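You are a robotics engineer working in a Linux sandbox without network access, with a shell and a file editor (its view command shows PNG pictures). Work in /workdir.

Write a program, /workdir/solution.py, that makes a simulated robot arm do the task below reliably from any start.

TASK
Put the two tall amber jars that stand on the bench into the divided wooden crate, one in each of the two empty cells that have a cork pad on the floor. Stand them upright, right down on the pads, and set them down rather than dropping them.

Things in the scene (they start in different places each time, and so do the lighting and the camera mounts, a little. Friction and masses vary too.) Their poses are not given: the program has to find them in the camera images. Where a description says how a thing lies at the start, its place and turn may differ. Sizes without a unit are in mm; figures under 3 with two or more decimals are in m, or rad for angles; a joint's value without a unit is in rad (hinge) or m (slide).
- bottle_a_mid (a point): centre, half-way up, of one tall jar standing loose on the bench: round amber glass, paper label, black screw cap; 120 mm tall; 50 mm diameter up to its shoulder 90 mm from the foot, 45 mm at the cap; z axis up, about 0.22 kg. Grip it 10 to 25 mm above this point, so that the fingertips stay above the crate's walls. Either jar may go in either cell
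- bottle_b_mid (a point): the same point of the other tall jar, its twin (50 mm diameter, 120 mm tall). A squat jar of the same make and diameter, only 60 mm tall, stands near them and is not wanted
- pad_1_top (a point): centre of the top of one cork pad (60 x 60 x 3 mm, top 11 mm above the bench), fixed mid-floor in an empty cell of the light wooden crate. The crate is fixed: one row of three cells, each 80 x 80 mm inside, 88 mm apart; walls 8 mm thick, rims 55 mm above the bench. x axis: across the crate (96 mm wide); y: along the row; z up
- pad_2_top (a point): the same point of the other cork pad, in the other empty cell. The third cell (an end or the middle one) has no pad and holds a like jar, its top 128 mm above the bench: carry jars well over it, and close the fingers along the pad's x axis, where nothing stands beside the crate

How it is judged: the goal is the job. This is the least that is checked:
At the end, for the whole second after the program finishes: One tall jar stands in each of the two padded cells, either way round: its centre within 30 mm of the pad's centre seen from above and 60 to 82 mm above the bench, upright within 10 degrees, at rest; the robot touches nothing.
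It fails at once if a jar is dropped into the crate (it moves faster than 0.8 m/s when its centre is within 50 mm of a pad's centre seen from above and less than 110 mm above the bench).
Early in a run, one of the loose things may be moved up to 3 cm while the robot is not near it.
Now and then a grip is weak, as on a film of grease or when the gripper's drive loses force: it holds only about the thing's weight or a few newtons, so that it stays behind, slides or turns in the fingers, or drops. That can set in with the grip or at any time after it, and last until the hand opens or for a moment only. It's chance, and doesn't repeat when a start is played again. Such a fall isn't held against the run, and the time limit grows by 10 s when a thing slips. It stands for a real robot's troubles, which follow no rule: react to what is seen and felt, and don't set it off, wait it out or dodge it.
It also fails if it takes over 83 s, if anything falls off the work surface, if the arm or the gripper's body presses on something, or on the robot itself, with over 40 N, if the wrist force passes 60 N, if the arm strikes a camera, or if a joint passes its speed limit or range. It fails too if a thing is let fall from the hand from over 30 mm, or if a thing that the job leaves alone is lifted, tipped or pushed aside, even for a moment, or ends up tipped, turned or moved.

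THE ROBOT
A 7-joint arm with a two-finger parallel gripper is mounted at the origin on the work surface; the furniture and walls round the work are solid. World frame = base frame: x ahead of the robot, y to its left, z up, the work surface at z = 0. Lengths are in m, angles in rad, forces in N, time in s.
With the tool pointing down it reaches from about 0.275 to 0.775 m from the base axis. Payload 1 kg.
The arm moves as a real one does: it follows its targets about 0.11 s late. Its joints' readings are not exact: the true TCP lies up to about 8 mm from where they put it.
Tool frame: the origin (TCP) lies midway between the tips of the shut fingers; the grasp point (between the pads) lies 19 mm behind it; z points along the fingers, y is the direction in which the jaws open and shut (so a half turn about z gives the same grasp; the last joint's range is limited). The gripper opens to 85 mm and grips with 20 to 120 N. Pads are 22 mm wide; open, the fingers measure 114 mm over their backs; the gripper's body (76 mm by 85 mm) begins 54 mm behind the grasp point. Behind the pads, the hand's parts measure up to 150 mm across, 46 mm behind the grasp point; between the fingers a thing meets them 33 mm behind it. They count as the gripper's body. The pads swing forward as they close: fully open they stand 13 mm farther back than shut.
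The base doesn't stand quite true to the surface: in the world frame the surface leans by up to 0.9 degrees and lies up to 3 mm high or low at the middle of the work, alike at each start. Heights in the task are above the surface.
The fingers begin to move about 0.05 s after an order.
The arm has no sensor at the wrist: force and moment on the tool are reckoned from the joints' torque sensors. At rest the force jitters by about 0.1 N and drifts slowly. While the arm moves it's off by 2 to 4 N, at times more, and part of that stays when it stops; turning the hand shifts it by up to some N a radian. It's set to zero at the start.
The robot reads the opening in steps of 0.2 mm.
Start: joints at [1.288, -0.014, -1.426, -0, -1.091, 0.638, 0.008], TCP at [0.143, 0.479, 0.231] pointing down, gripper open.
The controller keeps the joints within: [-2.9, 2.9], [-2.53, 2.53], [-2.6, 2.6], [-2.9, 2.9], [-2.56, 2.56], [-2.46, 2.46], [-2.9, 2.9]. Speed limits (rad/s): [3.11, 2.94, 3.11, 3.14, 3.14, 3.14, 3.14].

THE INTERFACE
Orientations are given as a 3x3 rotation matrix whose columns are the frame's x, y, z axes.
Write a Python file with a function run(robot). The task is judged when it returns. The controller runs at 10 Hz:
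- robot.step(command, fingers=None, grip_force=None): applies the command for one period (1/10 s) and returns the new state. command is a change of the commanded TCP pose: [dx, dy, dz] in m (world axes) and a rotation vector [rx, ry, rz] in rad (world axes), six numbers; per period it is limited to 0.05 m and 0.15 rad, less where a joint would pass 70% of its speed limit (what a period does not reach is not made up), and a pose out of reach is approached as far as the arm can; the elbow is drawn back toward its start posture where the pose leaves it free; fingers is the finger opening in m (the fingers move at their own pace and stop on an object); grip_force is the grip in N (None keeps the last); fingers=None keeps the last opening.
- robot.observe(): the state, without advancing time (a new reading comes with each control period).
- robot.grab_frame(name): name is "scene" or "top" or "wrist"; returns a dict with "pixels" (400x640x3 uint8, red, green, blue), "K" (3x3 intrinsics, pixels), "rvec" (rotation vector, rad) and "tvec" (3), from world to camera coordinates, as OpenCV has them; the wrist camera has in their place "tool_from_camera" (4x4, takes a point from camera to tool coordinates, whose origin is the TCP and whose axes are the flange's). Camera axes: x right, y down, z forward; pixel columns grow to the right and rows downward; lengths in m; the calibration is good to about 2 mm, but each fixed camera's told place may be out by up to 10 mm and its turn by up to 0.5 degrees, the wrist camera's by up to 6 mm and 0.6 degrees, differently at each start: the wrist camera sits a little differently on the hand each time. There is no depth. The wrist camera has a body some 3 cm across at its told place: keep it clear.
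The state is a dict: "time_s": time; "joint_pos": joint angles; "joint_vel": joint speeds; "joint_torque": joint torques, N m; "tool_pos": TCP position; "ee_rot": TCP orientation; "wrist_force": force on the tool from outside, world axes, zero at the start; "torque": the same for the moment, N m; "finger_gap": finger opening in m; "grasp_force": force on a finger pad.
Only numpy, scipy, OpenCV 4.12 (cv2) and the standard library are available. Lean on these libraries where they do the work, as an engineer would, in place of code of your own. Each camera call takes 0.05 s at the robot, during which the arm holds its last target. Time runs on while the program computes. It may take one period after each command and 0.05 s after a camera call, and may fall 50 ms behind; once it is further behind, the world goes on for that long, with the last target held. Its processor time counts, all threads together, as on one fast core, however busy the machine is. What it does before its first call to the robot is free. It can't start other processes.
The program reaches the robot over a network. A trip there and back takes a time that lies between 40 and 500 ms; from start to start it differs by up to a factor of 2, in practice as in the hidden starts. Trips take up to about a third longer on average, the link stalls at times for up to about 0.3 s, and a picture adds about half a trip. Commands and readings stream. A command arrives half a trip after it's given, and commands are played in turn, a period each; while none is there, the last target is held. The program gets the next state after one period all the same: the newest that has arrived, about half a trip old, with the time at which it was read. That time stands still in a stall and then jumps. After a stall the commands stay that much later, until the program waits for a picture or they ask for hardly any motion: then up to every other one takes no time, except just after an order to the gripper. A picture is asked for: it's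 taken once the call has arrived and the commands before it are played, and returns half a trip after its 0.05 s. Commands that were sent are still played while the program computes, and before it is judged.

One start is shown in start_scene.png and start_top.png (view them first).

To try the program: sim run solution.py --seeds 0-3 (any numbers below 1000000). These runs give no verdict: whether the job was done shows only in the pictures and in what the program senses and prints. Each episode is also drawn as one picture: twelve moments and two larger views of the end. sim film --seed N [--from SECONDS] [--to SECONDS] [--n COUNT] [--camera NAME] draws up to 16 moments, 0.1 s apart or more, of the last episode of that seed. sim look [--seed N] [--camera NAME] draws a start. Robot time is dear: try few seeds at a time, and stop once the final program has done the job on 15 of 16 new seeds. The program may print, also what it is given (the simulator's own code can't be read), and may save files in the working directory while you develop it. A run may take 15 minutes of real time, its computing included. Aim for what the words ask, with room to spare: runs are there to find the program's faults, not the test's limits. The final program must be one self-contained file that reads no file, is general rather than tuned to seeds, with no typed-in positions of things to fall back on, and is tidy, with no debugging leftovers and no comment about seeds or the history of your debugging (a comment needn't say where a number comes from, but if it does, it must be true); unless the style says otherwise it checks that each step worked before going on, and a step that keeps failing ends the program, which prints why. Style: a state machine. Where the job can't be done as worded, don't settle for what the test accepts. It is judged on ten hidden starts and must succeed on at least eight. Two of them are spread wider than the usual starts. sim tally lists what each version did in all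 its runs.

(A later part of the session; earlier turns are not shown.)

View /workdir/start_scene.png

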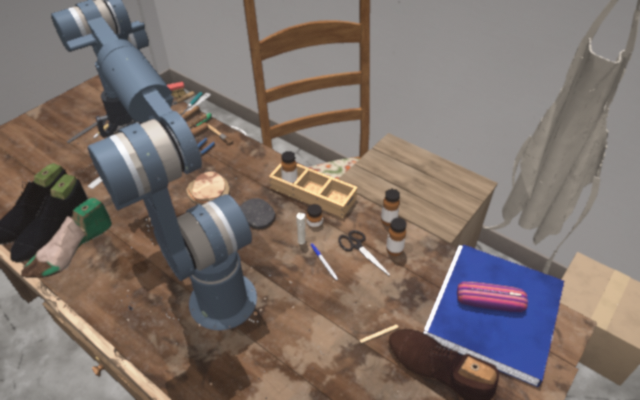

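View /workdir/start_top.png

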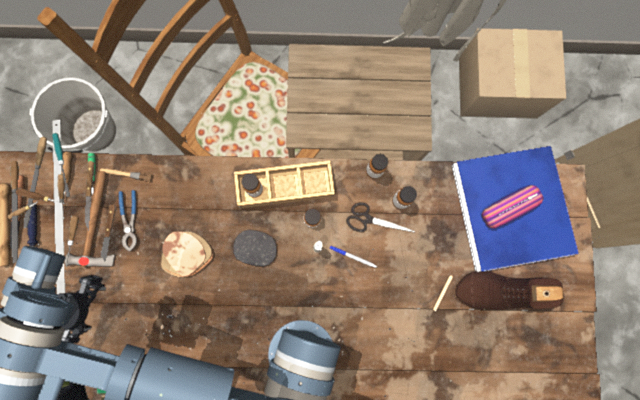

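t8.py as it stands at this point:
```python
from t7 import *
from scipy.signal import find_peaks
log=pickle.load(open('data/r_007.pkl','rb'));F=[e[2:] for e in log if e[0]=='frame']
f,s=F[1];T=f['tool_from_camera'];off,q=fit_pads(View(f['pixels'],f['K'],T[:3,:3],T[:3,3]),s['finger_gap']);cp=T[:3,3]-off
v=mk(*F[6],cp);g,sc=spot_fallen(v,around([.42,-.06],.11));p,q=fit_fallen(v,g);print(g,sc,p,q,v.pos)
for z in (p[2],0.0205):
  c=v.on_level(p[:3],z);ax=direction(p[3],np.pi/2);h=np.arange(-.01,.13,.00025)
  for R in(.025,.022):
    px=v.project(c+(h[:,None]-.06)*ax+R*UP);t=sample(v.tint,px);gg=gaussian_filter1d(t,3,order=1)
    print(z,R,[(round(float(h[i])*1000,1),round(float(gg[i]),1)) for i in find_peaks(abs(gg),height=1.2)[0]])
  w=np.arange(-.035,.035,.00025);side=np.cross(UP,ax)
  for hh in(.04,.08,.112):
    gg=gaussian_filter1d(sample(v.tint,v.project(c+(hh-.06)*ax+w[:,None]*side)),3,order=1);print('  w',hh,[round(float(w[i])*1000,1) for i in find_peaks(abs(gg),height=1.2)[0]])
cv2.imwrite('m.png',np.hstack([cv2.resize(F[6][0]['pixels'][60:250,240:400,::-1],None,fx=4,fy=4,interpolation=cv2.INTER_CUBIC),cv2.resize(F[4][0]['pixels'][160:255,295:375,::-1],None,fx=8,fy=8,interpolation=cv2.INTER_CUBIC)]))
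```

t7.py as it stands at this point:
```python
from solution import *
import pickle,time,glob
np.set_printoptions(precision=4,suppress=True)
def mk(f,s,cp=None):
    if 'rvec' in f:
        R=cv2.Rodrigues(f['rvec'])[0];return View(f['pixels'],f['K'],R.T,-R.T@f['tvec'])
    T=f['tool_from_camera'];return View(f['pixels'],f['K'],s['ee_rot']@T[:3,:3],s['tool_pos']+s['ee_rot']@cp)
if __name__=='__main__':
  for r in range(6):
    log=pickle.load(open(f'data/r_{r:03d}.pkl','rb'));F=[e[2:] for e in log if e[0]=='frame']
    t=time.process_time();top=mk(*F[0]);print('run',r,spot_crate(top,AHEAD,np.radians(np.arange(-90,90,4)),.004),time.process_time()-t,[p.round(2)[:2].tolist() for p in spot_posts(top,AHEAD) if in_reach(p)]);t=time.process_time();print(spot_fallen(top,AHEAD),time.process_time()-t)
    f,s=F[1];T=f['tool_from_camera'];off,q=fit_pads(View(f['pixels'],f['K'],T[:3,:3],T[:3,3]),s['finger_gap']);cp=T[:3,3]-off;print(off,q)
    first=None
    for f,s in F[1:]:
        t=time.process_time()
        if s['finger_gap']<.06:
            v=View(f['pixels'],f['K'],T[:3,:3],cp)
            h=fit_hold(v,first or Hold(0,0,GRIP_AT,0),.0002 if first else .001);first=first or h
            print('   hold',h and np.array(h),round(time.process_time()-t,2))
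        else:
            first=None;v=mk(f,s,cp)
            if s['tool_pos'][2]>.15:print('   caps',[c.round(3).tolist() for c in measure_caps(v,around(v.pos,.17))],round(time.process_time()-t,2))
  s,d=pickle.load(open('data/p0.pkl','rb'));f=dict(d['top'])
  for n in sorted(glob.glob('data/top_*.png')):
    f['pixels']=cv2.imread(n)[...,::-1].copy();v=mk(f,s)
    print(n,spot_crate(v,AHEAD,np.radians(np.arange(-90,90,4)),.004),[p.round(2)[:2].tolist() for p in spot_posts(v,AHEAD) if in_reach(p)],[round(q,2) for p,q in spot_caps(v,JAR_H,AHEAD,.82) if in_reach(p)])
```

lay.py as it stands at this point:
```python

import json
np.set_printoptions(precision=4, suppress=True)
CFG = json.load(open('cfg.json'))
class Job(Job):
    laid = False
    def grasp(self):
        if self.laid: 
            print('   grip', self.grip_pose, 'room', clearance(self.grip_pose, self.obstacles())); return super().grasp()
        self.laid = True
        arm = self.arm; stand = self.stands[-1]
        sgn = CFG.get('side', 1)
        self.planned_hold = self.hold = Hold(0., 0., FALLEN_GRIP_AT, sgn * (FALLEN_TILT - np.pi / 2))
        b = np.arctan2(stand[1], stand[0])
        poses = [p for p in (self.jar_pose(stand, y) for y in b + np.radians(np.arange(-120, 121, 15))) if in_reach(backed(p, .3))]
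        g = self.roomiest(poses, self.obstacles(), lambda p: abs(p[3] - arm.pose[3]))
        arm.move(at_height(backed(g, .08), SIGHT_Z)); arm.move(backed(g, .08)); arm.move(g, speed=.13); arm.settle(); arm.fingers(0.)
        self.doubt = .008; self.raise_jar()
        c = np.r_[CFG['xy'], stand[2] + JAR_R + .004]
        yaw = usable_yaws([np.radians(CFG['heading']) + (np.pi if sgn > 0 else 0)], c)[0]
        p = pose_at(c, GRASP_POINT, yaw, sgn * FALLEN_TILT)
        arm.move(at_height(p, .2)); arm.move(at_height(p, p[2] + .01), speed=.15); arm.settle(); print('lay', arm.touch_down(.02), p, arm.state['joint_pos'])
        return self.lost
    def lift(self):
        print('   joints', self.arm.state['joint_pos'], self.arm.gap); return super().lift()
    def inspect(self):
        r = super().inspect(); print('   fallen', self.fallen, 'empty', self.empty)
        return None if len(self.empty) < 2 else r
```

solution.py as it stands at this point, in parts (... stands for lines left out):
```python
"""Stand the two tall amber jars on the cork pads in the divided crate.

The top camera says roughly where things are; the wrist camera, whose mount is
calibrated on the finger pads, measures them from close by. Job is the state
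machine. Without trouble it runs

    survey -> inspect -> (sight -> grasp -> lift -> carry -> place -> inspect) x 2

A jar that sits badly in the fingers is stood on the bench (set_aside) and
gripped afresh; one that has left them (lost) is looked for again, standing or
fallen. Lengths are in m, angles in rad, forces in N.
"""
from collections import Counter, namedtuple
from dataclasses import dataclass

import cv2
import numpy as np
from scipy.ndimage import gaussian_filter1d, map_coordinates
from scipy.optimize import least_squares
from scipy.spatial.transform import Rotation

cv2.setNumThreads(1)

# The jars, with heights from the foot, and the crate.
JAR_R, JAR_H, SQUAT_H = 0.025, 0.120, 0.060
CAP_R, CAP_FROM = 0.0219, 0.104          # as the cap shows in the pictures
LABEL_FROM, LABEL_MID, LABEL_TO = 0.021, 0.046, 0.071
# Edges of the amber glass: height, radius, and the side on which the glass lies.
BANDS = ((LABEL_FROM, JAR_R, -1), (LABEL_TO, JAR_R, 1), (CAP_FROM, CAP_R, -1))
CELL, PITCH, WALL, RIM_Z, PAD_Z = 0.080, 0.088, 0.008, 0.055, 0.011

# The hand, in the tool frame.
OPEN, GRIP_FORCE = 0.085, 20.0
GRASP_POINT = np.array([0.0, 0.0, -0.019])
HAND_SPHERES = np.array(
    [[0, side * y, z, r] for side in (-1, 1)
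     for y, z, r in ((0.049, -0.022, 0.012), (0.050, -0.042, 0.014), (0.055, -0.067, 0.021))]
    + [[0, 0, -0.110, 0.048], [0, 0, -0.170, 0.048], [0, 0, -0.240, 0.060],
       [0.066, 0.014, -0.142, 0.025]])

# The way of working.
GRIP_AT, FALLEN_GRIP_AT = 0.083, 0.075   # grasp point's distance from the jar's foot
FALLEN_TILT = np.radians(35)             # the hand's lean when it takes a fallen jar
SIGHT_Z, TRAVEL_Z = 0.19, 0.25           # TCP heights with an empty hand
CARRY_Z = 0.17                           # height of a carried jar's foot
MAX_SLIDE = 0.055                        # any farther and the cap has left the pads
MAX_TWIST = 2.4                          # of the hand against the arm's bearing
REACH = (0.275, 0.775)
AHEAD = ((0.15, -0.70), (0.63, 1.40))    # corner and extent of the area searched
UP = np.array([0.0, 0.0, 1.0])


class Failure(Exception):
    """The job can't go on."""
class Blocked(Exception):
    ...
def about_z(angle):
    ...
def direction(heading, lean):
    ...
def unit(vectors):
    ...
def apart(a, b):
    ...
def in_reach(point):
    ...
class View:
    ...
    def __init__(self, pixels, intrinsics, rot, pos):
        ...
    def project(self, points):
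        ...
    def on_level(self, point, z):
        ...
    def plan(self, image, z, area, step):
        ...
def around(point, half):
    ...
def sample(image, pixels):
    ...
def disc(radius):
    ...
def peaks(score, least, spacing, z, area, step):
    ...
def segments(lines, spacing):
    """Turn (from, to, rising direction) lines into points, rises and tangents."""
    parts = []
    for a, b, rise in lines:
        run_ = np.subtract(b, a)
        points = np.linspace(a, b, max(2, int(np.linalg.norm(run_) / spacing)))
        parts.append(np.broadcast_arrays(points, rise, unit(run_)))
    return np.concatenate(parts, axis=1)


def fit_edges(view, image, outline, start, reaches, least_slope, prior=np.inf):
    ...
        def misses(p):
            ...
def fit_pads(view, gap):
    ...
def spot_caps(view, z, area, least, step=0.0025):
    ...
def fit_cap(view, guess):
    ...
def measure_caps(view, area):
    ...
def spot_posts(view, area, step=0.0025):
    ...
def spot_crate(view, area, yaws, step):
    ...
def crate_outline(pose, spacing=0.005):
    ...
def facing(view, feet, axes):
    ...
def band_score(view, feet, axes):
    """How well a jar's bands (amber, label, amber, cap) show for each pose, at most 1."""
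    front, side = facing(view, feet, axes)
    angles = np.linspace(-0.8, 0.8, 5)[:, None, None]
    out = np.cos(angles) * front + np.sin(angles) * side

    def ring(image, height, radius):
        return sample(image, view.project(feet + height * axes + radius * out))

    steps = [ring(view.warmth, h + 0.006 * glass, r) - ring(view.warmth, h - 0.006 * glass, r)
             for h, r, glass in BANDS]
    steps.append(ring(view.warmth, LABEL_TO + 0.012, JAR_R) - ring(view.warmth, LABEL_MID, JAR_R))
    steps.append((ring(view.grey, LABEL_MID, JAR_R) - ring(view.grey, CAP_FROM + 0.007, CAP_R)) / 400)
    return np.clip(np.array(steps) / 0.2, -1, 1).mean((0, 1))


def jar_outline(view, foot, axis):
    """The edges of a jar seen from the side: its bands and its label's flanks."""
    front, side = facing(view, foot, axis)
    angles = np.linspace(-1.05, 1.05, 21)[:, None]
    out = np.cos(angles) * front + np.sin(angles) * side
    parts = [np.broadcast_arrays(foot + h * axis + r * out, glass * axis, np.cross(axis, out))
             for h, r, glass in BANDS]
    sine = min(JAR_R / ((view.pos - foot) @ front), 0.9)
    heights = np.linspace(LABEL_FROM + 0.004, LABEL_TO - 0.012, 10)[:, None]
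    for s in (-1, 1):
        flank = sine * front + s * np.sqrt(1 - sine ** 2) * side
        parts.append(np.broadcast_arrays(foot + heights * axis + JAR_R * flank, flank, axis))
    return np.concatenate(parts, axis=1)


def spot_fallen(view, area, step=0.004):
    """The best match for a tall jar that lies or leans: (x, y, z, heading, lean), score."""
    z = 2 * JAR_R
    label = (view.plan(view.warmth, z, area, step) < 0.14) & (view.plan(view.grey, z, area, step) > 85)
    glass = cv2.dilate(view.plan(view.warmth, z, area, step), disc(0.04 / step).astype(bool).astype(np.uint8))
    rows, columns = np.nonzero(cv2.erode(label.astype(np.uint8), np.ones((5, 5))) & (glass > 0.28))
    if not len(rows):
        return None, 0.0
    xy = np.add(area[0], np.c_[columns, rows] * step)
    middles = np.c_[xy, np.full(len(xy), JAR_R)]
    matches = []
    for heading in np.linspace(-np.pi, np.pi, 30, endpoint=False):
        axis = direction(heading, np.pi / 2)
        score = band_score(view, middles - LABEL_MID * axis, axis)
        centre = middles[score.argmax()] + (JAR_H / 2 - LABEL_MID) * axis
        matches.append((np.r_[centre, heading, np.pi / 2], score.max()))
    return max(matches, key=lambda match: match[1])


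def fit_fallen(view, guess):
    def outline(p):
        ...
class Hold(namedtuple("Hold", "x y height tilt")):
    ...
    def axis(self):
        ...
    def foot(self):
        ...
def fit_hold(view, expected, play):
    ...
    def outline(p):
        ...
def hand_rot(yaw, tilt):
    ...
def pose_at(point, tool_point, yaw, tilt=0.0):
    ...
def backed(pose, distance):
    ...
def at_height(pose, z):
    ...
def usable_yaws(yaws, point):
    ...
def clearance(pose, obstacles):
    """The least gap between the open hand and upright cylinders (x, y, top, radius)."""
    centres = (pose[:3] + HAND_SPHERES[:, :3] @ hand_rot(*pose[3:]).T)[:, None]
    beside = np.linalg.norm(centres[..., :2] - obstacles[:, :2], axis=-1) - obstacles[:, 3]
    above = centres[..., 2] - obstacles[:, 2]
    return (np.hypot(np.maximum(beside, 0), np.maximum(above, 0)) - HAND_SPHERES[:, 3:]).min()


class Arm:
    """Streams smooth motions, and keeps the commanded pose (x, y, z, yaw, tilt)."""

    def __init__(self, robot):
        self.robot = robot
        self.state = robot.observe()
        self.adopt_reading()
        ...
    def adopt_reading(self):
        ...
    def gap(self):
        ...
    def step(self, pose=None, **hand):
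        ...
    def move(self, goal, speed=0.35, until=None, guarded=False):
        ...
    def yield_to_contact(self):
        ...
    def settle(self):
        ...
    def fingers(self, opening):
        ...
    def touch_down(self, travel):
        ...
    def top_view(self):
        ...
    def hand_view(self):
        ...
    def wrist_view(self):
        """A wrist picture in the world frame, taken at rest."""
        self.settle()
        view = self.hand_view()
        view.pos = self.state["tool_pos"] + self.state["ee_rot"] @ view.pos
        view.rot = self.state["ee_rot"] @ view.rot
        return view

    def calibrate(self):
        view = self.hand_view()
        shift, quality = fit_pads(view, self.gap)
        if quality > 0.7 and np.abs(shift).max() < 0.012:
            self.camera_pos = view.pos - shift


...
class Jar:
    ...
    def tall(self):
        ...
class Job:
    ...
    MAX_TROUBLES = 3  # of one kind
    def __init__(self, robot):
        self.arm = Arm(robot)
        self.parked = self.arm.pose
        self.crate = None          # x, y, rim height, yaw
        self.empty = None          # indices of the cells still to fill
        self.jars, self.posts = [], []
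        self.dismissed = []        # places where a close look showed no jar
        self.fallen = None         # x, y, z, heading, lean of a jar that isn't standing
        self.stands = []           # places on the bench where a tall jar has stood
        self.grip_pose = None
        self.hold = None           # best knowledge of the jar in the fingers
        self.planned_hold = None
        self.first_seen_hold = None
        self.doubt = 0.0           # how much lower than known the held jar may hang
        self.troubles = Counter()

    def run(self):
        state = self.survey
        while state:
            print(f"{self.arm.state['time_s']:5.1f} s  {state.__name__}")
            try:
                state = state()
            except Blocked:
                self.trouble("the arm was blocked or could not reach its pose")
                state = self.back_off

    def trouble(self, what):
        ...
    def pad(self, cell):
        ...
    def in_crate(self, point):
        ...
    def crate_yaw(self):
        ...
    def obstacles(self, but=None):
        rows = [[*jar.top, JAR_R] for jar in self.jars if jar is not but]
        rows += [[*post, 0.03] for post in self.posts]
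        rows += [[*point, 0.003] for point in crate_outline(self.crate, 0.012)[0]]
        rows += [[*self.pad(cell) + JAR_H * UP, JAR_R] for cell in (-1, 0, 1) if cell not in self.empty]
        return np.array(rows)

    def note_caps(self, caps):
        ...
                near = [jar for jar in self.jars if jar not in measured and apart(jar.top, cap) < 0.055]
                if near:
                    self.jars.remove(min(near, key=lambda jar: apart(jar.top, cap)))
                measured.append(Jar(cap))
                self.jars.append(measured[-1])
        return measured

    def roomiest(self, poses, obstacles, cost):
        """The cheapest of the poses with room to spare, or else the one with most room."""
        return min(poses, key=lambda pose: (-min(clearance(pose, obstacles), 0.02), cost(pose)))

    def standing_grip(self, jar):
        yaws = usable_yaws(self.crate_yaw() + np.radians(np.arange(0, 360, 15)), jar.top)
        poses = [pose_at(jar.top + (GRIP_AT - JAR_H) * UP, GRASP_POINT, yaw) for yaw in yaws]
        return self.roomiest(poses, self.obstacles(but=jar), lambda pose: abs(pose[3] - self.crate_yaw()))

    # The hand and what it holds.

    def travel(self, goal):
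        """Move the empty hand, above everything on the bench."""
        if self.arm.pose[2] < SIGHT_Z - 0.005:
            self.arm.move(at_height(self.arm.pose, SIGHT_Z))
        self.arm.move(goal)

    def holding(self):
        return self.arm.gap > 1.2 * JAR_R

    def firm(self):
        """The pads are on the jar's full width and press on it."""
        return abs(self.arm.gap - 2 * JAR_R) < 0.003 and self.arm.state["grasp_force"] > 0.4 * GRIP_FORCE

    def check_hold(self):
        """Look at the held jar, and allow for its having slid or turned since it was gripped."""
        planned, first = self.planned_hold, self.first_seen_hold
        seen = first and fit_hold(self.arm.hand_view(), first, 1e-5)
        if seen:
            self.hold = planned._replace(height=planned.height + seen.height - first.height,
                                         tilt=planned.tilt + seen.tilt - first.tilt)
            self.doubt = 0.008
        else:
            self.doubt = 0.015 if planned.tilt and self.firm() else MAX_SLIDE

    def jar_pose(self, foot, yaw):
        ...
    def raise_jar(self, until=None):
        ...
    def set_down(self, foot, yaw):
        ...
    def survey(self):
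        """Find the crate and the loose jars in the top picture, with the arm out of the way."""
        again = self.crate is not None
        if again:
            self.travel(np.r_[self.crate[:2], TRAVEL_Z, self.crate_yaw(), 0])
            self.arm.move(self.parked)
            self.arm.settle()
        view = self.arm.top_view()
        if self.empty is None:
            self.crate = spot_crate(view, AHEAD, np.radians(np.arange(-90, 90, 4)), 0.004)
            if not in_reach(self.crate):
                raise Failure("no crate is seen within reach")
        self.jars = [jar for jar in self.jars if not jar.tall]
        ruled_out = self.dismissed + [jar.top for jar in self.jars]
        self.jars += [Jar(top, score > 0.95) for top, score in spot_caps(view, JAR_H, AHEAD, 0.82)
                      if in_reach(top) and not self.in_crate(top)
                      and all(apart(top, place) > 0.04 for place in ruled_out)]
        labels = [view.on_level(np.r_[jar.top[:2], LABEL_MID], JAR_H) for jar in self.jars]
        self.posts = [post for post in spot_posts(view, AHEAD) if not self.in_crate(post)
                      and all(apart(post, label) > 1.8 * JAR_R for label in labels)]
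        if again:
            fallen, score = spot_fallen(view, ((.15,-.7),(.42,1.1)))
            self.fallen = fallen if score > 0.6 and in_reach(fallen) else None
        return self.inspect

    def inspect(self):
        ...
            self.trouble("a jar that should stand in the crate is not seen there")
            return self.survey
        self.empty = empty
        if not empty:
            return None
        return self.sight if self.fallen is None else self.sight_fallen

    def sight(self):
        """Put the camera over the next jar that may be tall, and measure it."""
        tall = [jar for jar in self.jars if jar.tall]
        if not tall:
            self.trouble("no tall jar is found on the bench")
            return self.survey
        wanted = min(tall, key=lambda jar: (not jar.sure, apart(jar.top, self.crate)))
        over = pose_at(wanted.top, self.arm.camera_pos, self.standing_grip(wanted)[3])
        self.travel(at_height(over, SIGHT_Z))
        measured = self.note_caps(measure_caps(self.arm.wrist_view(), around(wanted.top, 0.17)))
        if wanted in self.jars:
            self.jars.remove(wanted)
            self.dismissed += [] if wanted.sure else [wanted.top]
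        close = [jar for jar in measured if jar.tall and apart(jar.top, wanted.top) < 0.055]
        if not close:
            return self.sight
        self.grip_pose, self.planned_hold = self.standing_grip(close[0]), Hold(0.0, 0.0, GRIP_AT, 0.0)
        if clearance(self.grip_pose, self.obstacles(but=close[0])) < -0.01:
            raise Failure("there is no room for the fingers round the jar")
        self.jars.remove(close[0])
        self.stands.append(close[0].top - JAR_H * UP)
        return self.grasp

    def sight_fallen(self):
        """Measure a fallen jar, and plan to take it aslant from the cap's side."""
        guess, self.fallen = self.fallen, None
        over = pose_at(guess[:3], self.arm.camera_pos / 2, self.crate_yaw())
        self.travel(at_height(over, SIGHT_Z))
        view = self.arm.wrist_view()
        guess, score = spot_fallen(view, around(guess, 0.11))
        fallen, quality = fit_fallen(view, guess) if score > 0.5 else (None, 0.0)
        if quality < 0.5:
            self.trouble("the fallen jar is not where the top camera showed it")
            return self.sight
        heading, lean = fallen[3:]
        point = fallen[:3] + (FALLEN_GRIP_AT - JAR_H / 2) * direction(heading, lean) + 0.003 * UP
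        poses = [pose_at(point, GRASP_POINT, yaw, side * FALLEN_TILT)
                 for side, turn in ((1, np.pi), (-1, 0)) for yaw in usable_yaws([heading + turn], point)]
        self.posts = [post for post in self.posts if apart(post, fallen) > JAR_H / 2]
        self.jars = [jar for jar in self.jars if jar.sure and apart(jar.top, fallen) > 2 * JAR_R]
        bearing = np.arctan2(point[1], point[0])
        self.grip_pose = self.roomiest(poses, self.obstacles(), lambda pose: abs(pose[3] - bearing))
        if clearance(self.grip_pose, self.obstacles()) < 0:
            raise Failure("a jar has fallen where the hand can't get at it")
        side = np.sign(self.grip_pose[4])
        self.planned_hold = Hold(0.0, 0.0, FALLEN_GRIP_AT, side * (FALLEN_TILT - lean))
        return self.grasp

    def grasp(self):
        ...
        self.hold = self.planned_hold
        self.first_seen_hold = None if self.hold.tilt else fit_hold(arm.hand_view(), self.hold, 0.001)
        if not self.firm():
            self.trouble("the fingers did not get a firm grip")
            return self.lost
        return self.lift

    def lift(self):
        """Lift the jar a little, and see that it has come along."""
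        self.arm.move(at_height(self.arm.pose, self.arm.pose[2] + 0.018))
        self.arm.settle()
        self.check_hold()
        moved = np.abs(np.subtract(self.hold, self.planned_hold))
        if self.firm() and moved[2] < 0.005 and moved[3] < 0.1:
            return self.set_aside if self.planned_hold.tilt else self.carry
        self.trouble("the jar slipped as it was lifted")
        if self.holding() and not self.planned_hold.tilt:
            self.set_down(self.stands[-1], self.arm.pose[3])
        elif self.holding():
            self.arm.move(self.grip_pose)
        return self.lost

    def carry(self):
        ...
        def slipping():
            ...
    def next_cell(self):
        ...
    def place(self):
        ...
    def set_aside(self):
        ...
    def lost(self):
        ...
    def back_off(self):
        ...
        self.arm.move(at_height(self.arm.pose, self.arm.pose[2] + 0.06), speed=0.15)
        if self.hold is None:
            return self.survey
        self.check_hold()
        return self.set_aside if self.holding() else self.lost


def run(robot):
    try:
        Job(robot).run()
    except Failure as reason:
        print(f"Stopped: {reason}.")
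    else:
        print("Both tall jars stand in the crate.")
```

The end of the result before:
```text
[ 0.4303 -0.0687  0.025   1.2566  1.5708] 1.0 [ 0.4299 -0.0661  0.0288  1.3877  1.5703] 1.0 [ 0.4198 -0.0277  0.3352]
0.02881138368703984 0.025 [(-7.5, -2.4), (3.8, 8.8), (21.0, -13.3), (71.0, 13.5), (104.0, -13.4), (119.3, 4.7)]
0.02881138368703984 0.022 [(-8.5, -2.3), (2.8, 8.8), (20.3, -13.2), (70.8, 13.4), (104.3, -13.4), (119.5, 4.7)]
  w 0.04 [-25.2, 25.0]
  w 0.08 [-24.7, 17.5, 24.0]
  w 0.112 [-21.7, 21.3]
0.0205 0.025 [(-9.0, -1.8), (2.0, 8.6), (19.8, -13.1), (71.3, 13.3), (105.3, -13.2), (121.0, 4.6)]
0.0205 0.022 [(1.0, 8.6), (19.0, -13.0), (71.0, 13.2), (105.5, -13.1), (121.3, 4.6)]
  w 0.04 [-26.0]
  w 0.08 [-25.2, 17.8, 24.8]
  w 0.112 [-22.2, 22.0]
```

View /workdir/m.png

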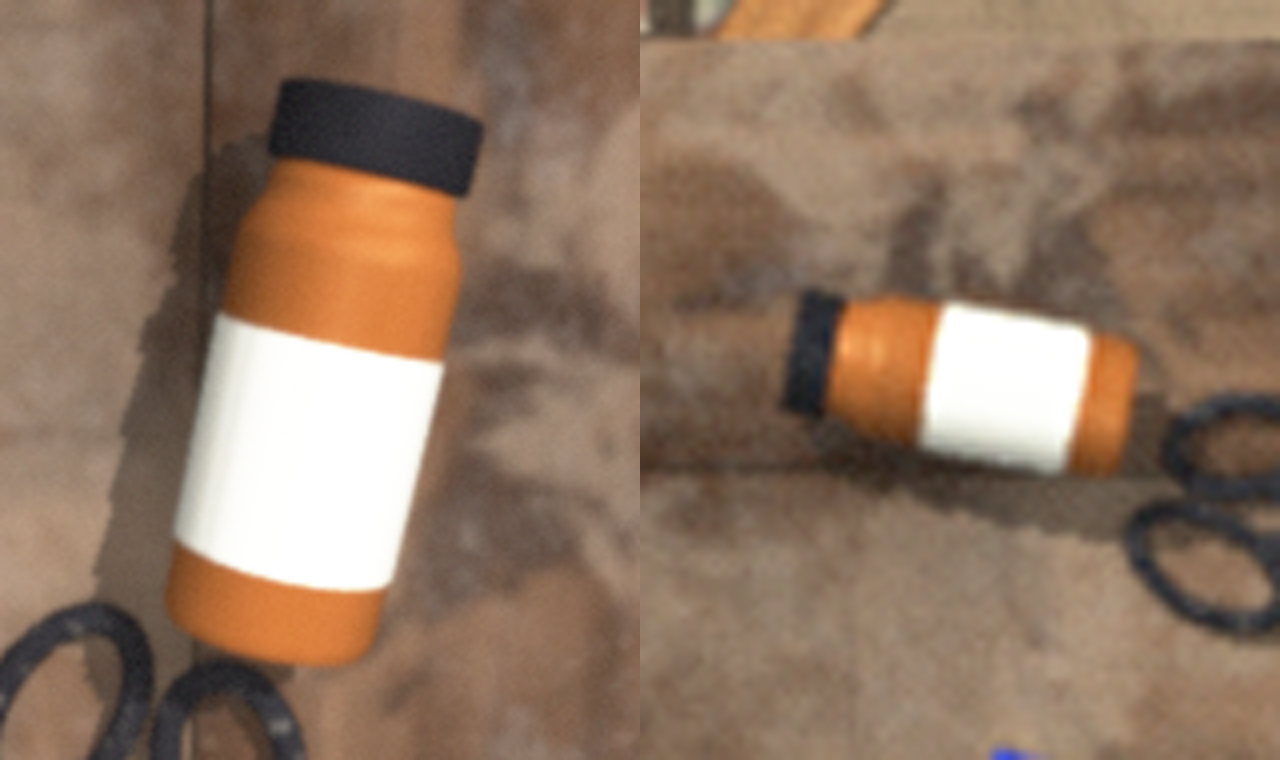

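```bash
cd /workdir; python3 - <<'E'
s=open('solution.py').read()
def rep(a,b):
    global s
    assert a in s,a
    s=s.replace(a,b)
rep("LABEL_FROM, LABEL_MID, LABEL_TO = 0.021, 0.046, 0.071","LABEL_R, LABEL_FROM, LABEL_MID, LABEL_TO = 0.0255, 0.018, 0.044, 0.070")
rep("((LABEL_FROM, JAR_R, -1), (LABEL_TO, JAR_R, 1),","((LABEL_FROM, LABEL_R, -1), (LABEL_TO, LABEL_R, 1),")
rep("min(JAR_R / ((view","min(LABEL_R / ((view");rep("axis + JAR_R * flank","axis + LABEL_R * flank")
a=s.index("    steps = [ring(view.warmth, h +");b=s.index("def jar_outline")
s=s[:a]+'''    tests = [(ring(view.warmth, h + 0.006 * glass, r) - ring(view.warmth, h - 0.006 * glass, r)) / 0.2
             for h, r, glass in BANDS]
    label, cap = ring(view.grey, LABEL_MID, LABEL_R), ring(view.grey, CAP_FROM + 0.007, CAP_R)
    tests += [(ring(view.warmth, LABEL_TO + 0.016, JAR_R) - ring(view.warmth, LABEL_MID, LABEL_R)) / 0.2,
              (label - cap) / 60, (140 - cap) / 40]
    tests = np.clip(tests, -1, 1).mean(1)
    return (tests.mean(0) + tests.min(0)) / 2


'''+s[b:]
rep("spot_fallen(view, ((.15,-.7),(.42,1.1)))","spot_fallen(view, AHEAD)")
open('solution.py','w').write(s)
E
python3 t8.py | head -1; python3 t7.py | grep -e '^(' -e hold | head -60
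cat > t9.py <<'E'
from t7 import *
log=pickle.load(open('data/r_007.pkl','rb'));F=[e[2:] for e in log if e[0]=='frame']
print(spot_fallen(mk(*F[4]),AHEAD))
s,d=pickle.load(open('data/p0.pkl','rb'));f=dict(d['top']);o=[]
for n in sorted(glob.glob('data/top_*.png')):
    f['pixels']=cv2.imread(n)[...,::-1].copy();p,q=spot_fallen(mk(f,s),AHEAD);o.append((round(float(q),2),p[:2].round(2).tolist()))
print(o)
E
python3 t9.py
```

```text
[ 0.4317 -0.0661  0.025   1.4661  1.5708] 1.0 [ 0.4306 -0.0658  0.0192  1.3876  1.5599] 0.9759036144578314 [ 0.4198 -0.0277  0.3352]
(array([0.7411, 0.4752, 0.025 , 1.885 , 1.5708]), np.float32(0.5617411)) 0.2703814550000001
   hold [-0.0009  0.0003  0.082   0.0189] 0.07
   hold [-0.001   0.0004  0.0821  0.0191] 0.06
   hold [-0.001   0.0002  0.0823  0.0192] 0.06
   hold [-0.0024  0.0003  0.0857  0.0079] 0.07
   hold [-0.0013  0.0002  0.0827  0.0165] 0.08
   hold [-0.0013  0.0003  0.0828  0.017 ] 0.06
   hold [-0.0013  0.0001  0.083   0.0167] 0.08
   hold [-0.0025  0.0002  0.0858  0.0093] 0.07
(array([ 0.7033,  0.4361,  0.025 , -2.3038,  1.5708]), np.float32(0.562623)) 0.2439419530000002
   hold [-0.0011  0.0002  0.0823  0.0172] 0.06
   hold [-0.0012  0.0002  0.0823  0.0187] 0.06
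   hold [-0.0012  0.0002  0.0824  0.0166] 0.07
   hold [-0.0012  0.0003  0.0824  0.0173] 0.06
   hold [-0.0006  0.0001  0.081   0.025 ] 0.07
   hold [-0.0021 -0.0001  0.0852  0.0175] 0.08
   hold [-0.0007  0.0003  0.0813  0.025 ] 0.05
   hold [-0.0017  0.0002  0.0839  0.017 ] 0.1
(array([0.7331, 0.4752, 0.025 , 1.885 , 1.5708]), np.float32(0.5671869)) 0.3214697639999997
   hold [-0.001  -0.0001  0.0821  0.0217] 0.06
   hold [-0.001  -0.0001  0.0822  0.0219] 0.07
   hold [-0.001  -0.0001  0.0824  0.0191] 0.08
   hold [-0.0011 -0.0001  0.0827  0.0185] 0.08
   hold [-0.0012 -0.0001  0.0829  0.0219] 0.05
   hold [-0.0013 -0.0001  0.0856  0.0279] 0.06
   hold [-0.0013 -0.0001  0.0858  0.0258] 0.08
   hold [-0.0017 -0.0001  0.0871  0.0232] 0.08
(array([0.7411, 0.4752, 0.025 , 1.885 , 1.5708]), np.float32(0.5616537)) 0.25669623900000005
   hold [-0.0012  0.0001  0.0812  0.0187] 0.08
   hold [-0.0014  0.0001  0.0816  0.0195] 0.1
   hold [-0.0013  0.0001  0.0815  0.0197] 0.06
   hold [-0.0014  0.0001  0.0818  0.0189] 0.08
   hold [-0.0007  0.0001  0.0804  0.0185] 0.07
   hold [-0.0007  0.0001  0.0806  0.0199] 0.07
   hold [-0.001   0.0001  0.0812  0.0182] 0.1
   hold [-0.0012  0.0001  0.0818  0.016 ] 0.12
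(array([ 0.7643,  0.4241,  0.025 , -1.6755,  1.5708]), np.float32(0.54840755)) 0.3263948130000003
   hold [ 0.0001 -0.0001  0.082   0.0316] 0.08
   hold [ 0.0001 -0.      0.0824  0.0316] 0.08
   hold [ 0.0001 -0.      0.0824  0.0321] 0.09
   hold [-0.0003 -0.0001  0.0833  0.029 ] 0.08
   hold [-0.0003 -0.0002  0.0823  0.029 ] 0.06
   hold [-0.0004 -0.0002  0.0826  0.0297] 0.05
   hold [-0.0004 -0.0002  0.0826  0.0294] 0.06
   hold [-0.001  -0.0002  0.0843  0.0247] 0.08
(array([0.37  , 0.7059, 0.025 , 2.0944, 1.5708]), np.float32(0.5298219)) 0.3103152369999993
   hold [-0.0009 -0.0001  0.0823  0.0212] 0.1
   hold [-0.0009 -0.0001  0.0826  0.0213] 0.09
   hold [-0.001  -0.0002  0.0828  0.0206] 0.09
   hold [-0.0011 -0.0001  0.0831  0.0206] 0.11
   hold [-0.0007 -0.0001  0.0825  0.0208] 0.07
   hold None 0.14
   hold None 0.11
   hold None 0.13
(array([ 0.4149, -0.0608,  0.025 ,  1.2566,  1.5708]), np.float32(1.0))
[(0.52, [0.68, 0.46]), (0.5, [0.7, 0.48]), (0.57, [0.7, 0.46]), (0.6, [0.76, 0.14]), (0.59, [0.72, 0.44]), (0.64, [0.7, 0.42]), (0.54, [0.71, 0.44]), (0.6, [0.77, 0.15]), (0.59, [0.73, 0.46]), (0.55, [0.67, 0.46]), (0.56, [0.68, 0.45]), (0.58, [0.73, 0.44]), (0.58, [0.71, 0.46]), (0.63, [0.69, 0.44]), (0.59, [0.65, 0.41]), (0.54, [0.7, 0.47]), (0.51, [0.71, 0.46]), (0.6, [0.66, 0.41]), (0.61, [0.68, 0.42]), (0.61, [0.67, 0.42]), (0.56, [0.69, 0.42]), (0.56, [0.71, 0.43]), (0.57, [0.75, 0.14]), (0.58, [0.71, 0.44])]
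```

```bash
cd /workdir; python3 - <<'E'
s=open('solution.py').read()
def rep(a,b):
    global s
    assert a in s,a
    s=s.replace(a,b)
rep('''    survey -> inspect -> (sight -> grasp -> lift -> carry -> place -> inspect) x 2

A jar that sits badly in the fingers is stood on the bench (set_aside) and
gripped afresh; one that has left them (lost) is looked for again, standing or
fallen. Lengths are in m, angles in rad, forces in N.''','''    survey, inspect, then for each jar: sight, grasp, lift, carry, lower, place, inspect

A jar that sits badly in the fingers is stood on the bench (set_aside) and
gripped afresh; one that has left them (lost) is looked for again, and stood up
first if it has fallen over. Lengths are in m, angles in rad, forces in N.''')
rep("MAX_SLIDE = 0.055                        # any farther and the cap has left the pads\n","MAX_SLIDE = 0.055                        # any farther and the cap has left the pads\nHOLD_DOUBT = 0.008                       # allowance on the height of a hold that is seen\n")
rep("        run_ = np.subtract(b, a)\n","        span = np.subtract(b, a)\n");s=s.replace("(run_)","(span)")
rep("The best match for a tall jar that lies or leans:","The best match for a tall jar lying on the bench:")
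rep('''    label = (view.plan(view.warmth, z, area, step) < 0.14) & (view.plan(view.grey, z, area, step) > 85)
    glass = cv2.dilate(view.plan(view.warmth, z, area, step), disc(0.04 / step).astype(bool).astype(np.uint8))
    rows, columns = np.nonzero(cv2.erode(label.astype(np.uint8), np.ones((5, 5))) & (glass > 0.28))
''','''    warmth, grey = (view.plan(image, 2 * JAR_R, area, step) for image in (view.warmth, view.grey))
    label = cv2.erode(np.uint8((warmth < 0.14) & (grey > 85)), np.ones((5, 5)))
    near_glass = cv2.dilate(np.uint8(warmth > 0.25), np.uint8(disc(0.04 / step) > 0))
    rows, columns = np.nonzero(label & near_glass)
''')
rep("    z = 2 * JAR_R\n","")
rep('''        self.grip_pose = None
''','''        self.grip_pose = None
        self.target = None         # where the held jar's foot is to go
        self.target_yaw = 0.0
        self.cell = None           # the target's cell, or None for the bench
''')
a=s.index("    def check_hold(self)")
b=s.index("def run(robot)")
s=s[:a]+'''    def slip_watch(self):
        """A test of whether the fingers have moved since this call."""
        gap = self.arm.gap
        return lambda: abs(self.arm.gap - gap) > 0.003

    def check_hold(self):
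        """Look at the held jar, and allow for its having slid or turned since it was gripped."""
        planned, first = self.planned_hold, self.first_seen_hold
        self.arm.settle()
        seen = first and fit_hold(self.arm.hand_view(), first, 1e-5)
        if seen:
            self.hold = planned._replace(height=planned.height + seen.height - first.height,
                                         tilt=planned.tilt + seen.tilt - first.tilt)
            self.doubt = HOLD_DOUBT
        else:
            self.doubt = 2 * HOLD_DOUBT if planned.tilt and self.firm() else MAX_SLIDE

    def jar_pose(self, foot, yaw):
        """The hand's pose that has the held jar upright with its foot there."""
        return pose_at(foot, self.hold.foot, yaw, self.hold.tilt)

    def over_target(self, height):
        """The pose with the jar at least height above the target, or no higher than now."""
        pose = self.jar_pose(self.target + (height + self.doubt) * UP, self.target_yaw)
        return at_height(pose, min(pose[2], self.arm.pose[2]))

    def aim_at_bench(self, stand, yaw):
        self.target, self.target_yaw, self.cell = stand, yaw, None

    # The states.

    def survey(self):
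        """Find the crate and the loose jars in the top picture, with the arm out of the way."""
        again = self.crate is not None
        if again:
            self.travel(np.r_[self.crate[:2], TRAVEL_Z, self.crate_yaw(), 0])
            self.arm.move(self.parked)
            self.arm.settle()
        view = self.arm.top_view()
        if self.empty is None:
            self.crate = spot_crate(view, AHEAD, np.radians(np.arange(-90, 90, 4)), 0.004)
            if not in_reach(self.crate):
                raise Failure("no crate is seen within reach")
        self.jars = [jar for jar in self.jars if not jar.tall]
        ruled_out = self.dismissed + [jar.top for jar in self.jars]
        self.jars += [Jar(top, score > 0.95) for top, score in spot_caps(view, JAR_H, AHEAD, 0.82)
                      if in_reach(top) and not self.in_crate(top)
                      and all(apart(top, place) > 0.04 for place in ruled_out)]
        labels = [view.on_level(np.r_[jar.top[:2], LABEL_MID], JAR_H) for jar in self.jars]
        self.posts = [post for post in spot_posts(view, AHEAD) if not self.in_crate(post)
                      and all(apart(post, label) > 1.8 * JAR_R for label in labels)]
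        if again:
            fallen, score = spot_fallen(view, AHEAD)
            self.fallen = fallen if score > 0.75 else None
        return self.inspect

    def inspect(self):
        """Measure the crate from above, and see which cells have a jar standing in them."""
        arm = self.arm
        # Each new try is made from another side, for other shadows and glare.
        shift = min(self.bad_looks, 1) * 0.025 * direction(2.0 * self.bad_looks, np.pi / 2)
        self.travel(np.r_[self.crate[:2] + shift[:2], TRAVEL_Z, self.crate_yaw(), 0])
        if arm.camera_pos is None and not arm.calibrate():
            return self.look_again("the finger pads are not seen to calibrate the wrist camera on")
        view, first = arm.wrist_view(), self.empty is None
        guess = self.crate
        if first:
            guess = spot_crate(view, around(guess, 0.18), guess[3] + np.radians([-4, -2, 0, 2, 4]), 0.002)
        crate, quality = fit_edges(view, view.grey, crate_outline, guess, (6, 4, 2.5), 1.5)
        if quality > 0.55 and abs(crate[2] - RIM_Z) < 0.02:
            self.crate = crate
        elif first:
            return self.look_again("the crate is not where the top camera showed it")
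        caps = measure_caps(view, around(self.crate, 0.16))
        empty = [cell for cell in CELLS
                 if not any(apart(cap, self.pad(cell)) < 0.022
                            and abs(cap[2] - self.pad(cell)[2] - JAR_H) < 0.02 for cap in caps)]
        if not (len(empty) == 2 if first else set(empty) <= set(self.empty)):
            return self.look_again("a jar that should stand in the crate is not seen upright there")
        self.empty, self.bad_looks = empty, 0
        if not empty:
            return None
        return self.sight if self.fallen is None else self.sight_fallen

    def look_again(self, why):
        self.trouble(why)
        self.bad_looks += 1
        return self.inspect

    def sight(self):
        """Put the camera over the next jar that may be tall, and measure it."""
        tall = [jar for jar in self.jars if jar.tall]
        if not tall:
            self.trouble("no tall jar is found on the bench")
            return self.survey
        wanted = min(tall, key=lambda jar: (not jar.sure, apart(jar.top, self.crate)))
        over = pose_at(wanted.top, 0.7 * self.arm.camera_pos, self.standing_grip(wanted)[3])
        self.travel(at_height(over, SIGHT_Z))
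        measured = self.note_caps(measure_caps(self.arm.wrist_view(), around(wanted.top, 0.17)))
        if wanted in self.jars:
            self.jars.remove(wanted)
            if not wanted.sure:
                self.dismissed.append(wanted.top)
        jar = next((jar for jar in measured if jar.tall and apart(jar.top, wanted.top) < 0.055), None)
        if jar is None:
            return self.sight
        self.grip_pose, self.planned_hold = self.standing_grip(jar), Hold(0.0, 0.0, GRIP_AT, 0.0)
        self.jars.remove(jar)
        if clearance(self.grip_pose, self.obstacles()) < -0.005:
            raise Failure("there is no room for the fingers round the jar")
        self.stands.append(jar.top - JAR_H * UP)
        return self.grasp

    def sight_fallen(self):
        """Measure a fallen jar, and plan to take it aslant from the cap's side."""
        rough, self.fallen = self.fallen, None
        if self.in_crate(rough[:3]) or not in_reach(rough):
            raise Failure("a jar has fallen onto the crate or out of reach")
        self.travel(at_height(pose_at(rough[:3], 0.4 * self.arm.camera_pos, self.crate_yaw()), SIGHT_Z))
        view = self.arm.wrist_view()
        guess, score = spot_fallen(view, around(rough, 0.11))
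        fallen, quality = fit_fallen(view, guess) if score > 0.6 else (None, 0.0)
        if quality < 0.5:
            self.trouble("the fallen jar is not where it was last seen")
            return self.survey
        heading, lean = fallen[3:]
        # A little above the axis, to keep the fingertips off the bench.
        point = fallen[:3] + (FALLEN_GRIP_AT - JAR_H / 2) * direction(heading, lean) + 0.004 * UP
        poses = [pose_at(point, GRASP_POINT, yaw, side * FALLEN_TILT)
                 for side, turn in ((1, np.pi), (-1, 0)) for yaw in usable_yaws([heading + turn], point)]
        self.posts = [post for post in self.posts if apart(post, fallen) > JAR_H / 2]
        self.jars = [jar for jar in self.jars if jar.sure and apart(jar.top, fallen) > 2 * JAR_R]
        bearing = np.arctan2(point[1], point[0])
        self.grip_pose = roomiest(poses, self.obstacles(), lambda pose: abs(pose[3] - bearing))
        if clearance(self.grip_pose, self.obstacles()) < 0:
            raise Failure("a jar has fallen where the hand can't get at it")
        self.planned_hold = Hold(0.0, 0.0, FALLEN_GRIP_AT, np.sign(self.grip_pose[4]) * (FALLEN_TILT - lean))
        self.fallen = fallen
        return self.grasp

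    def grasp(self):
        """Go down round the jar and grip it."""
        arm, near = self.arm, backed(self.grip_pose, 0.08)
        if self.fallen is not None:
            arm.move(at_height(near, SIGHT_Z))
        arm.move(near)
        arm.move(self.grip_pose, speed=0.13, guarded=True)
        arm.settle()
        arm.fingers(0.0)
        self.hold = self.planned_hold
        self.first_seen_hold = None if self.hold.tilt else fit_hold(arm.hand_view(), self.hold, 0.001)
        if not self.firm():
            self.trouble("the fingers did not get a firm grip")
            return self.lost
        return self.lift

    def lift(self):
        """Lift the jar a little, and see that it has come along."""
        arm = self.arm
        arm.move(at_height(arm.pose, arm.pose[2] + 0.018))
        self.check_hold()
        moved = Hold(*np.abs(np.subtract(self.hold, self.planned_hold)))
        if not self.firm() or moved.height > 0.005 or moved.tilt > 0.1:
            self.trouble("the jar slipped as it was lifted")
            if self.fallen is None:
                self.aim_at_bench(self.stands[-1], arm.pose[3])
                return self.place
            arm.touch_down(0.018)
            return self.lost
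        if self.fallen is not None:
            self.fallen = None
            return self.set_aside
        # The farther cell first, so that the next jar need not pass over this one.
        self.cell = max(self.empty, key=lambda cell: apart(self.pad(cell), arm.pose))
        self.target, self.target_yaw = self.pad(self.cell), self.crate_yaw()
        return self.carry

    def set_aside(self):
        """Choose where to stand a jar that is held aslant: a free place where one stood before."""
        free = [stand for stand in self.stands
                if all(apart(stand, jar.top) > 2.4 * JAR_R for jar in self.jars)]
        poses = [(self.jar_pose(stand, np.arctan2(stand[1], stand[0]) + twist), stand)
                 for stand in free for twist in np.radians(np.arange(-120, 121, 15))]
        # The wrist must not lean in toward the base, where the arm has no room to fold.
        stands = {tuple(pose): stand for pose, stand in poses if in_reach(backed(pose, 0.3))}
        goal = stands and roomiest(stands, self.obstacles(), lambda pose: abs(pose[3] - self.arm.pose[3]))
        if not goal or clearance(goal, self.obstacles()) < 0:
            raise Failure("there is no free place to stand the jar")
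        self.aim_at_bench(stands[goal], goal[3])
        return self.carry

    def carry(self):
        """Raise the jar above everything on the bench, and take it over its target."""
        arm, slipped = self.arm, self.slip_watch()
        level = CARRY_Z + self.doubt - HOLD_DOUBT
        rise = level - (arm.pose[:3] + arm.rot @ self.hold.foot)[2]
        if rise > 0.005 and not arm.move(at_height(arm.pose, arm.pose[2] + rise), until=slipped):
            self.trouble("the jar slid as it was raised")
            self.check_hold()
            if not self.planned_hold.tilt and apart(arm.pose, self.stands[-1]) < JAR_R:
                self.aim_at_bench(self.stands[-1], arm.pose[3])
                return self.lower if self.holding() else self.lost
        elif arm.move(self.jar_pose(np.r_[self.target[:2], level], self.target_yaw), until=slipped):
            return self.lower
        else:
            self.trouble("the jar slid as it was carried")
            self.check_hold()
        return self.carry if self.holding() else self.lost

    def lower(self):
        """Come down to a little above rim height, and look at how the jar hangs."""
        self.arm.move(self.over_target(RIM_Z), speed=0.2, until=self.slip_watch(), guarded=True)
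        self.check_hold()
        if self.holding() and self.cell is not None and abs(self.hold.tilt) > 0.25:
            self.trouble("the jar turned in the fingers")
            return self.set_aside
        return self.place

    def place(self):
        """Set the jar down on its target by feel, let go and draw back."""
        arm, slipped = self.arm, self.slip_watch()
        if not self.holding():
            self.trouble("the jar left the fingers before it was down")
            return self.lost
        goal = self.over_target(0.0)
        arm.move(at_height(goal, arm.pose[2]), speed=0.1, guarded=True)
        arm.move(goal, speed=0.12, until=slipped, guarded=True)
        arm.settle()
        if slipped():
            self.trouble("the jar slid as it was lowered")
            self.check_hold()
            return self.place
        if not arm.touch_down(arm.pose[2] - self.jar_pose(self.target, self.target_yaw)[2] + 0.010):
            self.trouble("the jar reached its level, but no firm touch was felt")
        self.let_go()
        if self.cell is not None:
            self.empty.remove(self.cell)
            return self.inspect
        self.jars.append(Jar(self.target + JAR_H * UP))
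        return self.sight

    def lost(self):
        """Open the hand, which bears nothing, and look for the jar again."""
        stayed = not self.planned_hold.tilt and apart(self.arm.pose, self.stands[-1]) < JAR_R
        self.let_go()
        if stayed:
            self.jars.append(Jar(self.stands[-1] + JAR_H * UP))
            return self.sight
        return self.survey if self.fallen is None else self.sight_fallen

    def back_off(self):
        """Get clear of whatever stopped the arm."""
        self.arm.move(backed(self.arm.pose, 0.06), speed=0.15)
        if self.hold is None:
            return self.survey
        self.check_hold()
        return self.set_aside if self.holding() else self.lost


'''+s[b:]
rep('''    def holding(self):''','''    def let_go(self):
        self.arm.fingers(OPEN)
        self.hold = None
        if self.arm.pose[2] < SIGHT_Z:
            self.arm.move(backed(self.arm.pose, 0.075))

    def holding(self):''')
a=s.index("    def roomiest(");b=s.index("    def standing_grip")
s=s[:a]+s[b:]
s=s.replace("self.roomiest","roomiest")
rep('''class Arm:''','''def roomiest(poses, obstacles, cost):
    """The cheapest of the poses with room to spare, or else the one with most room."""
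    return min(poses, key=lambda pose: (-min(clearance(pose, obstacles), 0.02), cost(pose)))


class Arm:''')
rep("for cell in (-1, 0, 1) if cell not","for cell in CELLS if cell not")
rep("PAD_Z = 0.080, 0.088, 0.008, 0.055, 0.011\n","PAD_Z = 0.080, 0.088, 0.008, 0.055, 0.011\nCELLS = (-1, 0, 1)\n")
rep('''        view = self.hand_view()
        shift, quality = fit_pads(view, self.gap)
        if quality > 0.7 and np.abs(shift).max() < 0.012:
            self.camera_pos = view.pos - shift
''','''        """Find the wrist camera's true place from the open pads; False if they aren't seen."""
        self.settle()
        view = self.hand_view()
        shift, quality = fit_pads(view, self.gap)
        if quality > 0.7 and np.abs(shift).max() < 0.012:
            self.camera_pos = view.pos - shift
        return self.camera_pos is not None
''')
rep("        self.troubles = Counter()\n","        self.bad_looks = 0         # at the crate, in a row\n        self.troubles = Counter()\n")
rep('''            except Blocked:
                self.trouble("the arm was''','''            except Blocked:
                self.trouble("the arm was''')
open('solution.py','w').write(s)
t=open('lay.py').read()
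t=t.replace("self.roomiest","roomiest").replace("self.doubt = .008; self.raise_jar()","arm.move(at_height(arm.pose, .23))").replace("return None if len(self.empty) < 2 else r","return r").replace("    def lift(self):","    def sight(self):\n        if self.laid and self.target is not None:\n            r = super().sight(); print('   restood:', r.__name__, self.stands[-1]); return None\n        return super().sight()\n    def lift(self):")
open('lay.py','w').write(t)
E
cat solution.py lay.py wrap.py > dev.py
echo '{"xy":[0.44,-0.04],"heading":175}' > cfg.json; sim run dev.py --seeds 11
echo '{"xy":[0.42,-0.03],"heading":-20,"side":-1}' > cfg.json; sim run dev.py --seeds 12
```

```text
seed 11: ran (52.17 s, 1.29 s of it while the program computed)
  peaks (forces smoothed over 0.04 s; joint_speed as a share of its limit): {'wrist_N': 15.37, 'joint_speed': 0.39}
  printed:
      0.0 s  survey
      0.0 s  inspect
       fallen None empty [-1, 0]
      2.9 s  sight
      4.8 s  grasp
    lay True [ 0.4509 -0.0409  0.0092 -0.0873  0.6109] [-0.0715 -0.6268 -2.5219 -0.0155 -0.9649 -0.338   0.0251]
     17.5 s  lost
     18.6 s  survey
     24.3 s  inspect
       fallen [ 0.442  -0.036   0.025  -3.1416  1.5708] empty [-1, 0]
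     27.3 s  sight_fallen
     29.3 s  grasp
       grip [ 0.4554 -0.0415  0.0044 -0.0952  0.6109] room 0.027743378628967363
     34.7 s  lift
       joints [-0.0598 -0.613  -2.5181 -0.035  -0.9393 -0.3175  0.0574] 0.049062
     35.4 s  set_aside
     35.4 s  carry
     38.7 s  lower
     39.9 s  place
     44.9 s  sight
       restood: grasp [ 0.5089  0.0005 -0.0035]
    Both tall jars stand in the crate.
    saved data/r_008.pkl
seed 11 drawn, picture: /workdir/pics/film_14_11.png
1 run
seed 12: ran (53.2 s, 1.42 s of it while the program computed)
  peaks (forces smoothed over 0.04 s; joint_speed as a share of its limit): {'wrist_N': 16.49, 'joint_speed': 0.67}
  printed:
      0.0 s  survey
      0.0 s  inspect
       fallen None empty [0, 1]
      3.1 s  sight
      5.2 s  grasp
    lay True [ 0.4098 -0.0263  0.0087 -0.3491 -0.6109] [-0.1639  0.5481 -1.37    0.109  -1.0168  0.8081  0.1793]
     18.4 s  lost
     19.5 s  survey
     25.5 s  inspect
       fallen [ 0.4046 -0.0145  0.025  -0.4189  1.5708] empty [0, 1]
     28.3 s  sight_fallen
     30.2 s  grasp
       grip [ 0.4095 -0.0311  0.0018 -0.3489 -0.6109] room 0.020469454370334324
     35.9 s  lift
       joints [-0.1713  0.5534 -1.3723  0.104  -1.0067  0.8093  0.1717] 0.049062
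     36.6 s  set_aside
     36.6 s  carry
     39.9 s  lower
     41.1 s  place
     45.2 s  sight
       restood: grasp [ 0.5259 -0.037  -0.004 ]
    Both tall jars stand in the crate.
    saved data/r_009.pkl
seed 12 drawn, picture: /workdir/pics/film_15_12.png
1 run
```

```bash
cd /workdir; python3 - <<'E'
s=open('solution.py').read()
a='''        # A little above the axis, to keep the fingertips off the bench.
        point = fallen[:3] + ('''
assert a in s
s=s.replace(a,'''        centre = view.on_level(fallen[:3], max(fallen[2], self.stands[-1][2] + JAR_R))
        # A little above the axis, to keep the fingertips off the bench.
        point = centre + (''')
open('solution.py','w').write(s)
import pickle,numpy as np
log=pickle.load(open('data/r_009.pkl','rb'))
print([(round(e[3]['time_s'],1),int(np.abs(e[3]['joint_vel']).argmax())) for e in log if e[0]=='step' and np.abs(e[3]['joint_vel']).max()>1.5])
E
cat > slide.py <<'E'

import json
np.set_printoptions(precision=4, suppress=True)
CFG = json.load(open('cfg.json'))
class Job(Job):
    def lift(self):
        nxt = super().lift()
        if CFG and nxt == self.carry:
            dz, tilt = CFG.pop(0); arm = self.arm
            arm.move(self.grip_pose); arm.settle(); arm.fingers(.07)
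            arm.move(pose_at(self.stands[-1] + (GRIP_AT + dz) * UP, GRASP_POINT, arm.pose[3], tilt)); arm.settle(); arm.fingers(0.)
            arm.move(at_height(pose_at(self.stands[-1] + (GRIP_AT + dz + .03) * UP, GRASP_POINT, arm.pose[3], tilt), arm.pose[2] + .03))
            arm.move(np.r_[arm.pose[:4], 0]); print('   injected', dz, tilt, arm.gap)
        return nxt
    def check_hold(self):
        super().check_hold(); print('   hold', np.array(self.hold), self.doubt)
    def let_go(self):
        if self.target is not None and self.hold: print('   foot error', self.arm.state['tool_pos'] + self.arm.rot @ self.hold.foot - self.target)
        super().let_go()
E
cat solution.py slide.py wrap.py > dev.py
echo '[[0.036,0],[0.01,0.2]]' > cfg.json; sim run dev.py --seeds 25
echo '[[0.012,-0.42],[0.018,-0.18]]' > cfg.json; sim run dev.py --seeds 34
```

```text
[(46.8, 6), (46.9, 6), (47.0, 6), (47.1, 6), (47.2, 6), (47.3, 6), (47.4, 6), (47.5, 6)]
seed 25: ran (44.59 s, 0.94 s of it while the program computed)
  peaks (forces smoothed over 0.04 s; joint_speed as a share of its limit): {'wrist_N': 14.29, 'joint_speed': 0.33}
  printed:
      0.0 s  survey
      0.0 s  inspect
      3.5 s  sight
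      5.5 s  sight
      6.8 s  grasp
      9.6 s  lift
       hold [0.     0.     0.0831 0.    ] 0.008
       injected 0.036 0 0.0442
     13.6 s  carry
     15.8 s  lower
       hold [ 0.      0.      0.1218 -0.0008] 0.008
     17.2 s  place
       foot error [ 0.0001  0.0006 -0.0036]
     21.3 s  inspect
     23.0 s  sight
     25.6 s  grasp
     28.4 s  lift
       hold [0.     0.     0.0832 0.0001] 0.008
       injected 0.01 0.2 0.049062
     32.9 s  carry
     35.2 s  lower
       hold [0.     0.     0.0947 0.1987] 0.008
     36.6 s  place
       foot error [ 0.0002  0.0004 -0.0022]
     41.1 s  inspect
    Both tall jars stand in the crate.
    saved data/r_010.pkl
seed 25 drawn, picture: /workdir/pics/film_16_25.png
1 run
seed 34: ran (69.98 s, 1.46 s of it while the program computed)
  peaks (forces smoothed over 0.04 s; joint_speed as a share of its limit): {'wrist_N': 13.27, 'joint_speed': 0.34}
  printed:
      0.0 s  survey
      0.0 s  inspect
      3.2 s  sight
      5.9 s  grasp
      8.5 s  lift
       hold [0.     0.     0.0831 0.0009] 0.008
       injected 0.012 -0.42 0.048841
     13.0 s  carry
     16.1 s  lower
       hold [ 0.      0.      0.0973 -0.4118] 0.008
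             the jar turned in the fingers
     17.5 s  set_aside
     17.5 s  carry
     20.6 s  lower
       hold [ 0.      0.      0.0972 -0.4241] 0.008
     21.9 s  place
       foot error [ 0.0003  0.0001 -0.0009]
     25.8 s  sight
     27.6 s  grasp
     30.3 s  lift
       hold [ 0.      0.      0.1023 -0.0033] 0.008
             the jar slipped as it was lifted
     31.2 s  place
             the jar reached its level, but no firm touch was felt
       foot error [ 0.0003  0.0003 -0.0087]
     34.0 s  sight
     35.6 s  grasp
     38.3 s  lift
       hold [0.    0.    0.083 0.   ] 0.008
       injected 0.018 -0.18 0.048178
     42.3 s  carry
     45.4 s  lower
       hold [ 0.      0.      0.1033 -0.182 ] 0.008
     46.7 s  place
       foot error [ 0.0003  0.0002 -0.0038]
     51.1 s  inspect
     53.0 s  sight
     55.8 s  grasp
     58.4 s  lift
       hold [0.     0.     0.0831 0.0001] 0.008
     59.3 s  carry
     62.0 s  lower
       hold [0.     0.     0.0831 0.0004] 0.008
     63.1 s  place
       foot error [0.0003 0.0001 0.0008]
     66.6 s  inspect
    Both tall jars stand in the crate.
    saved data/r_011.pkl
seed 34 drawn, picture: /workdir/pics/film_17_34.png
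1 run
```

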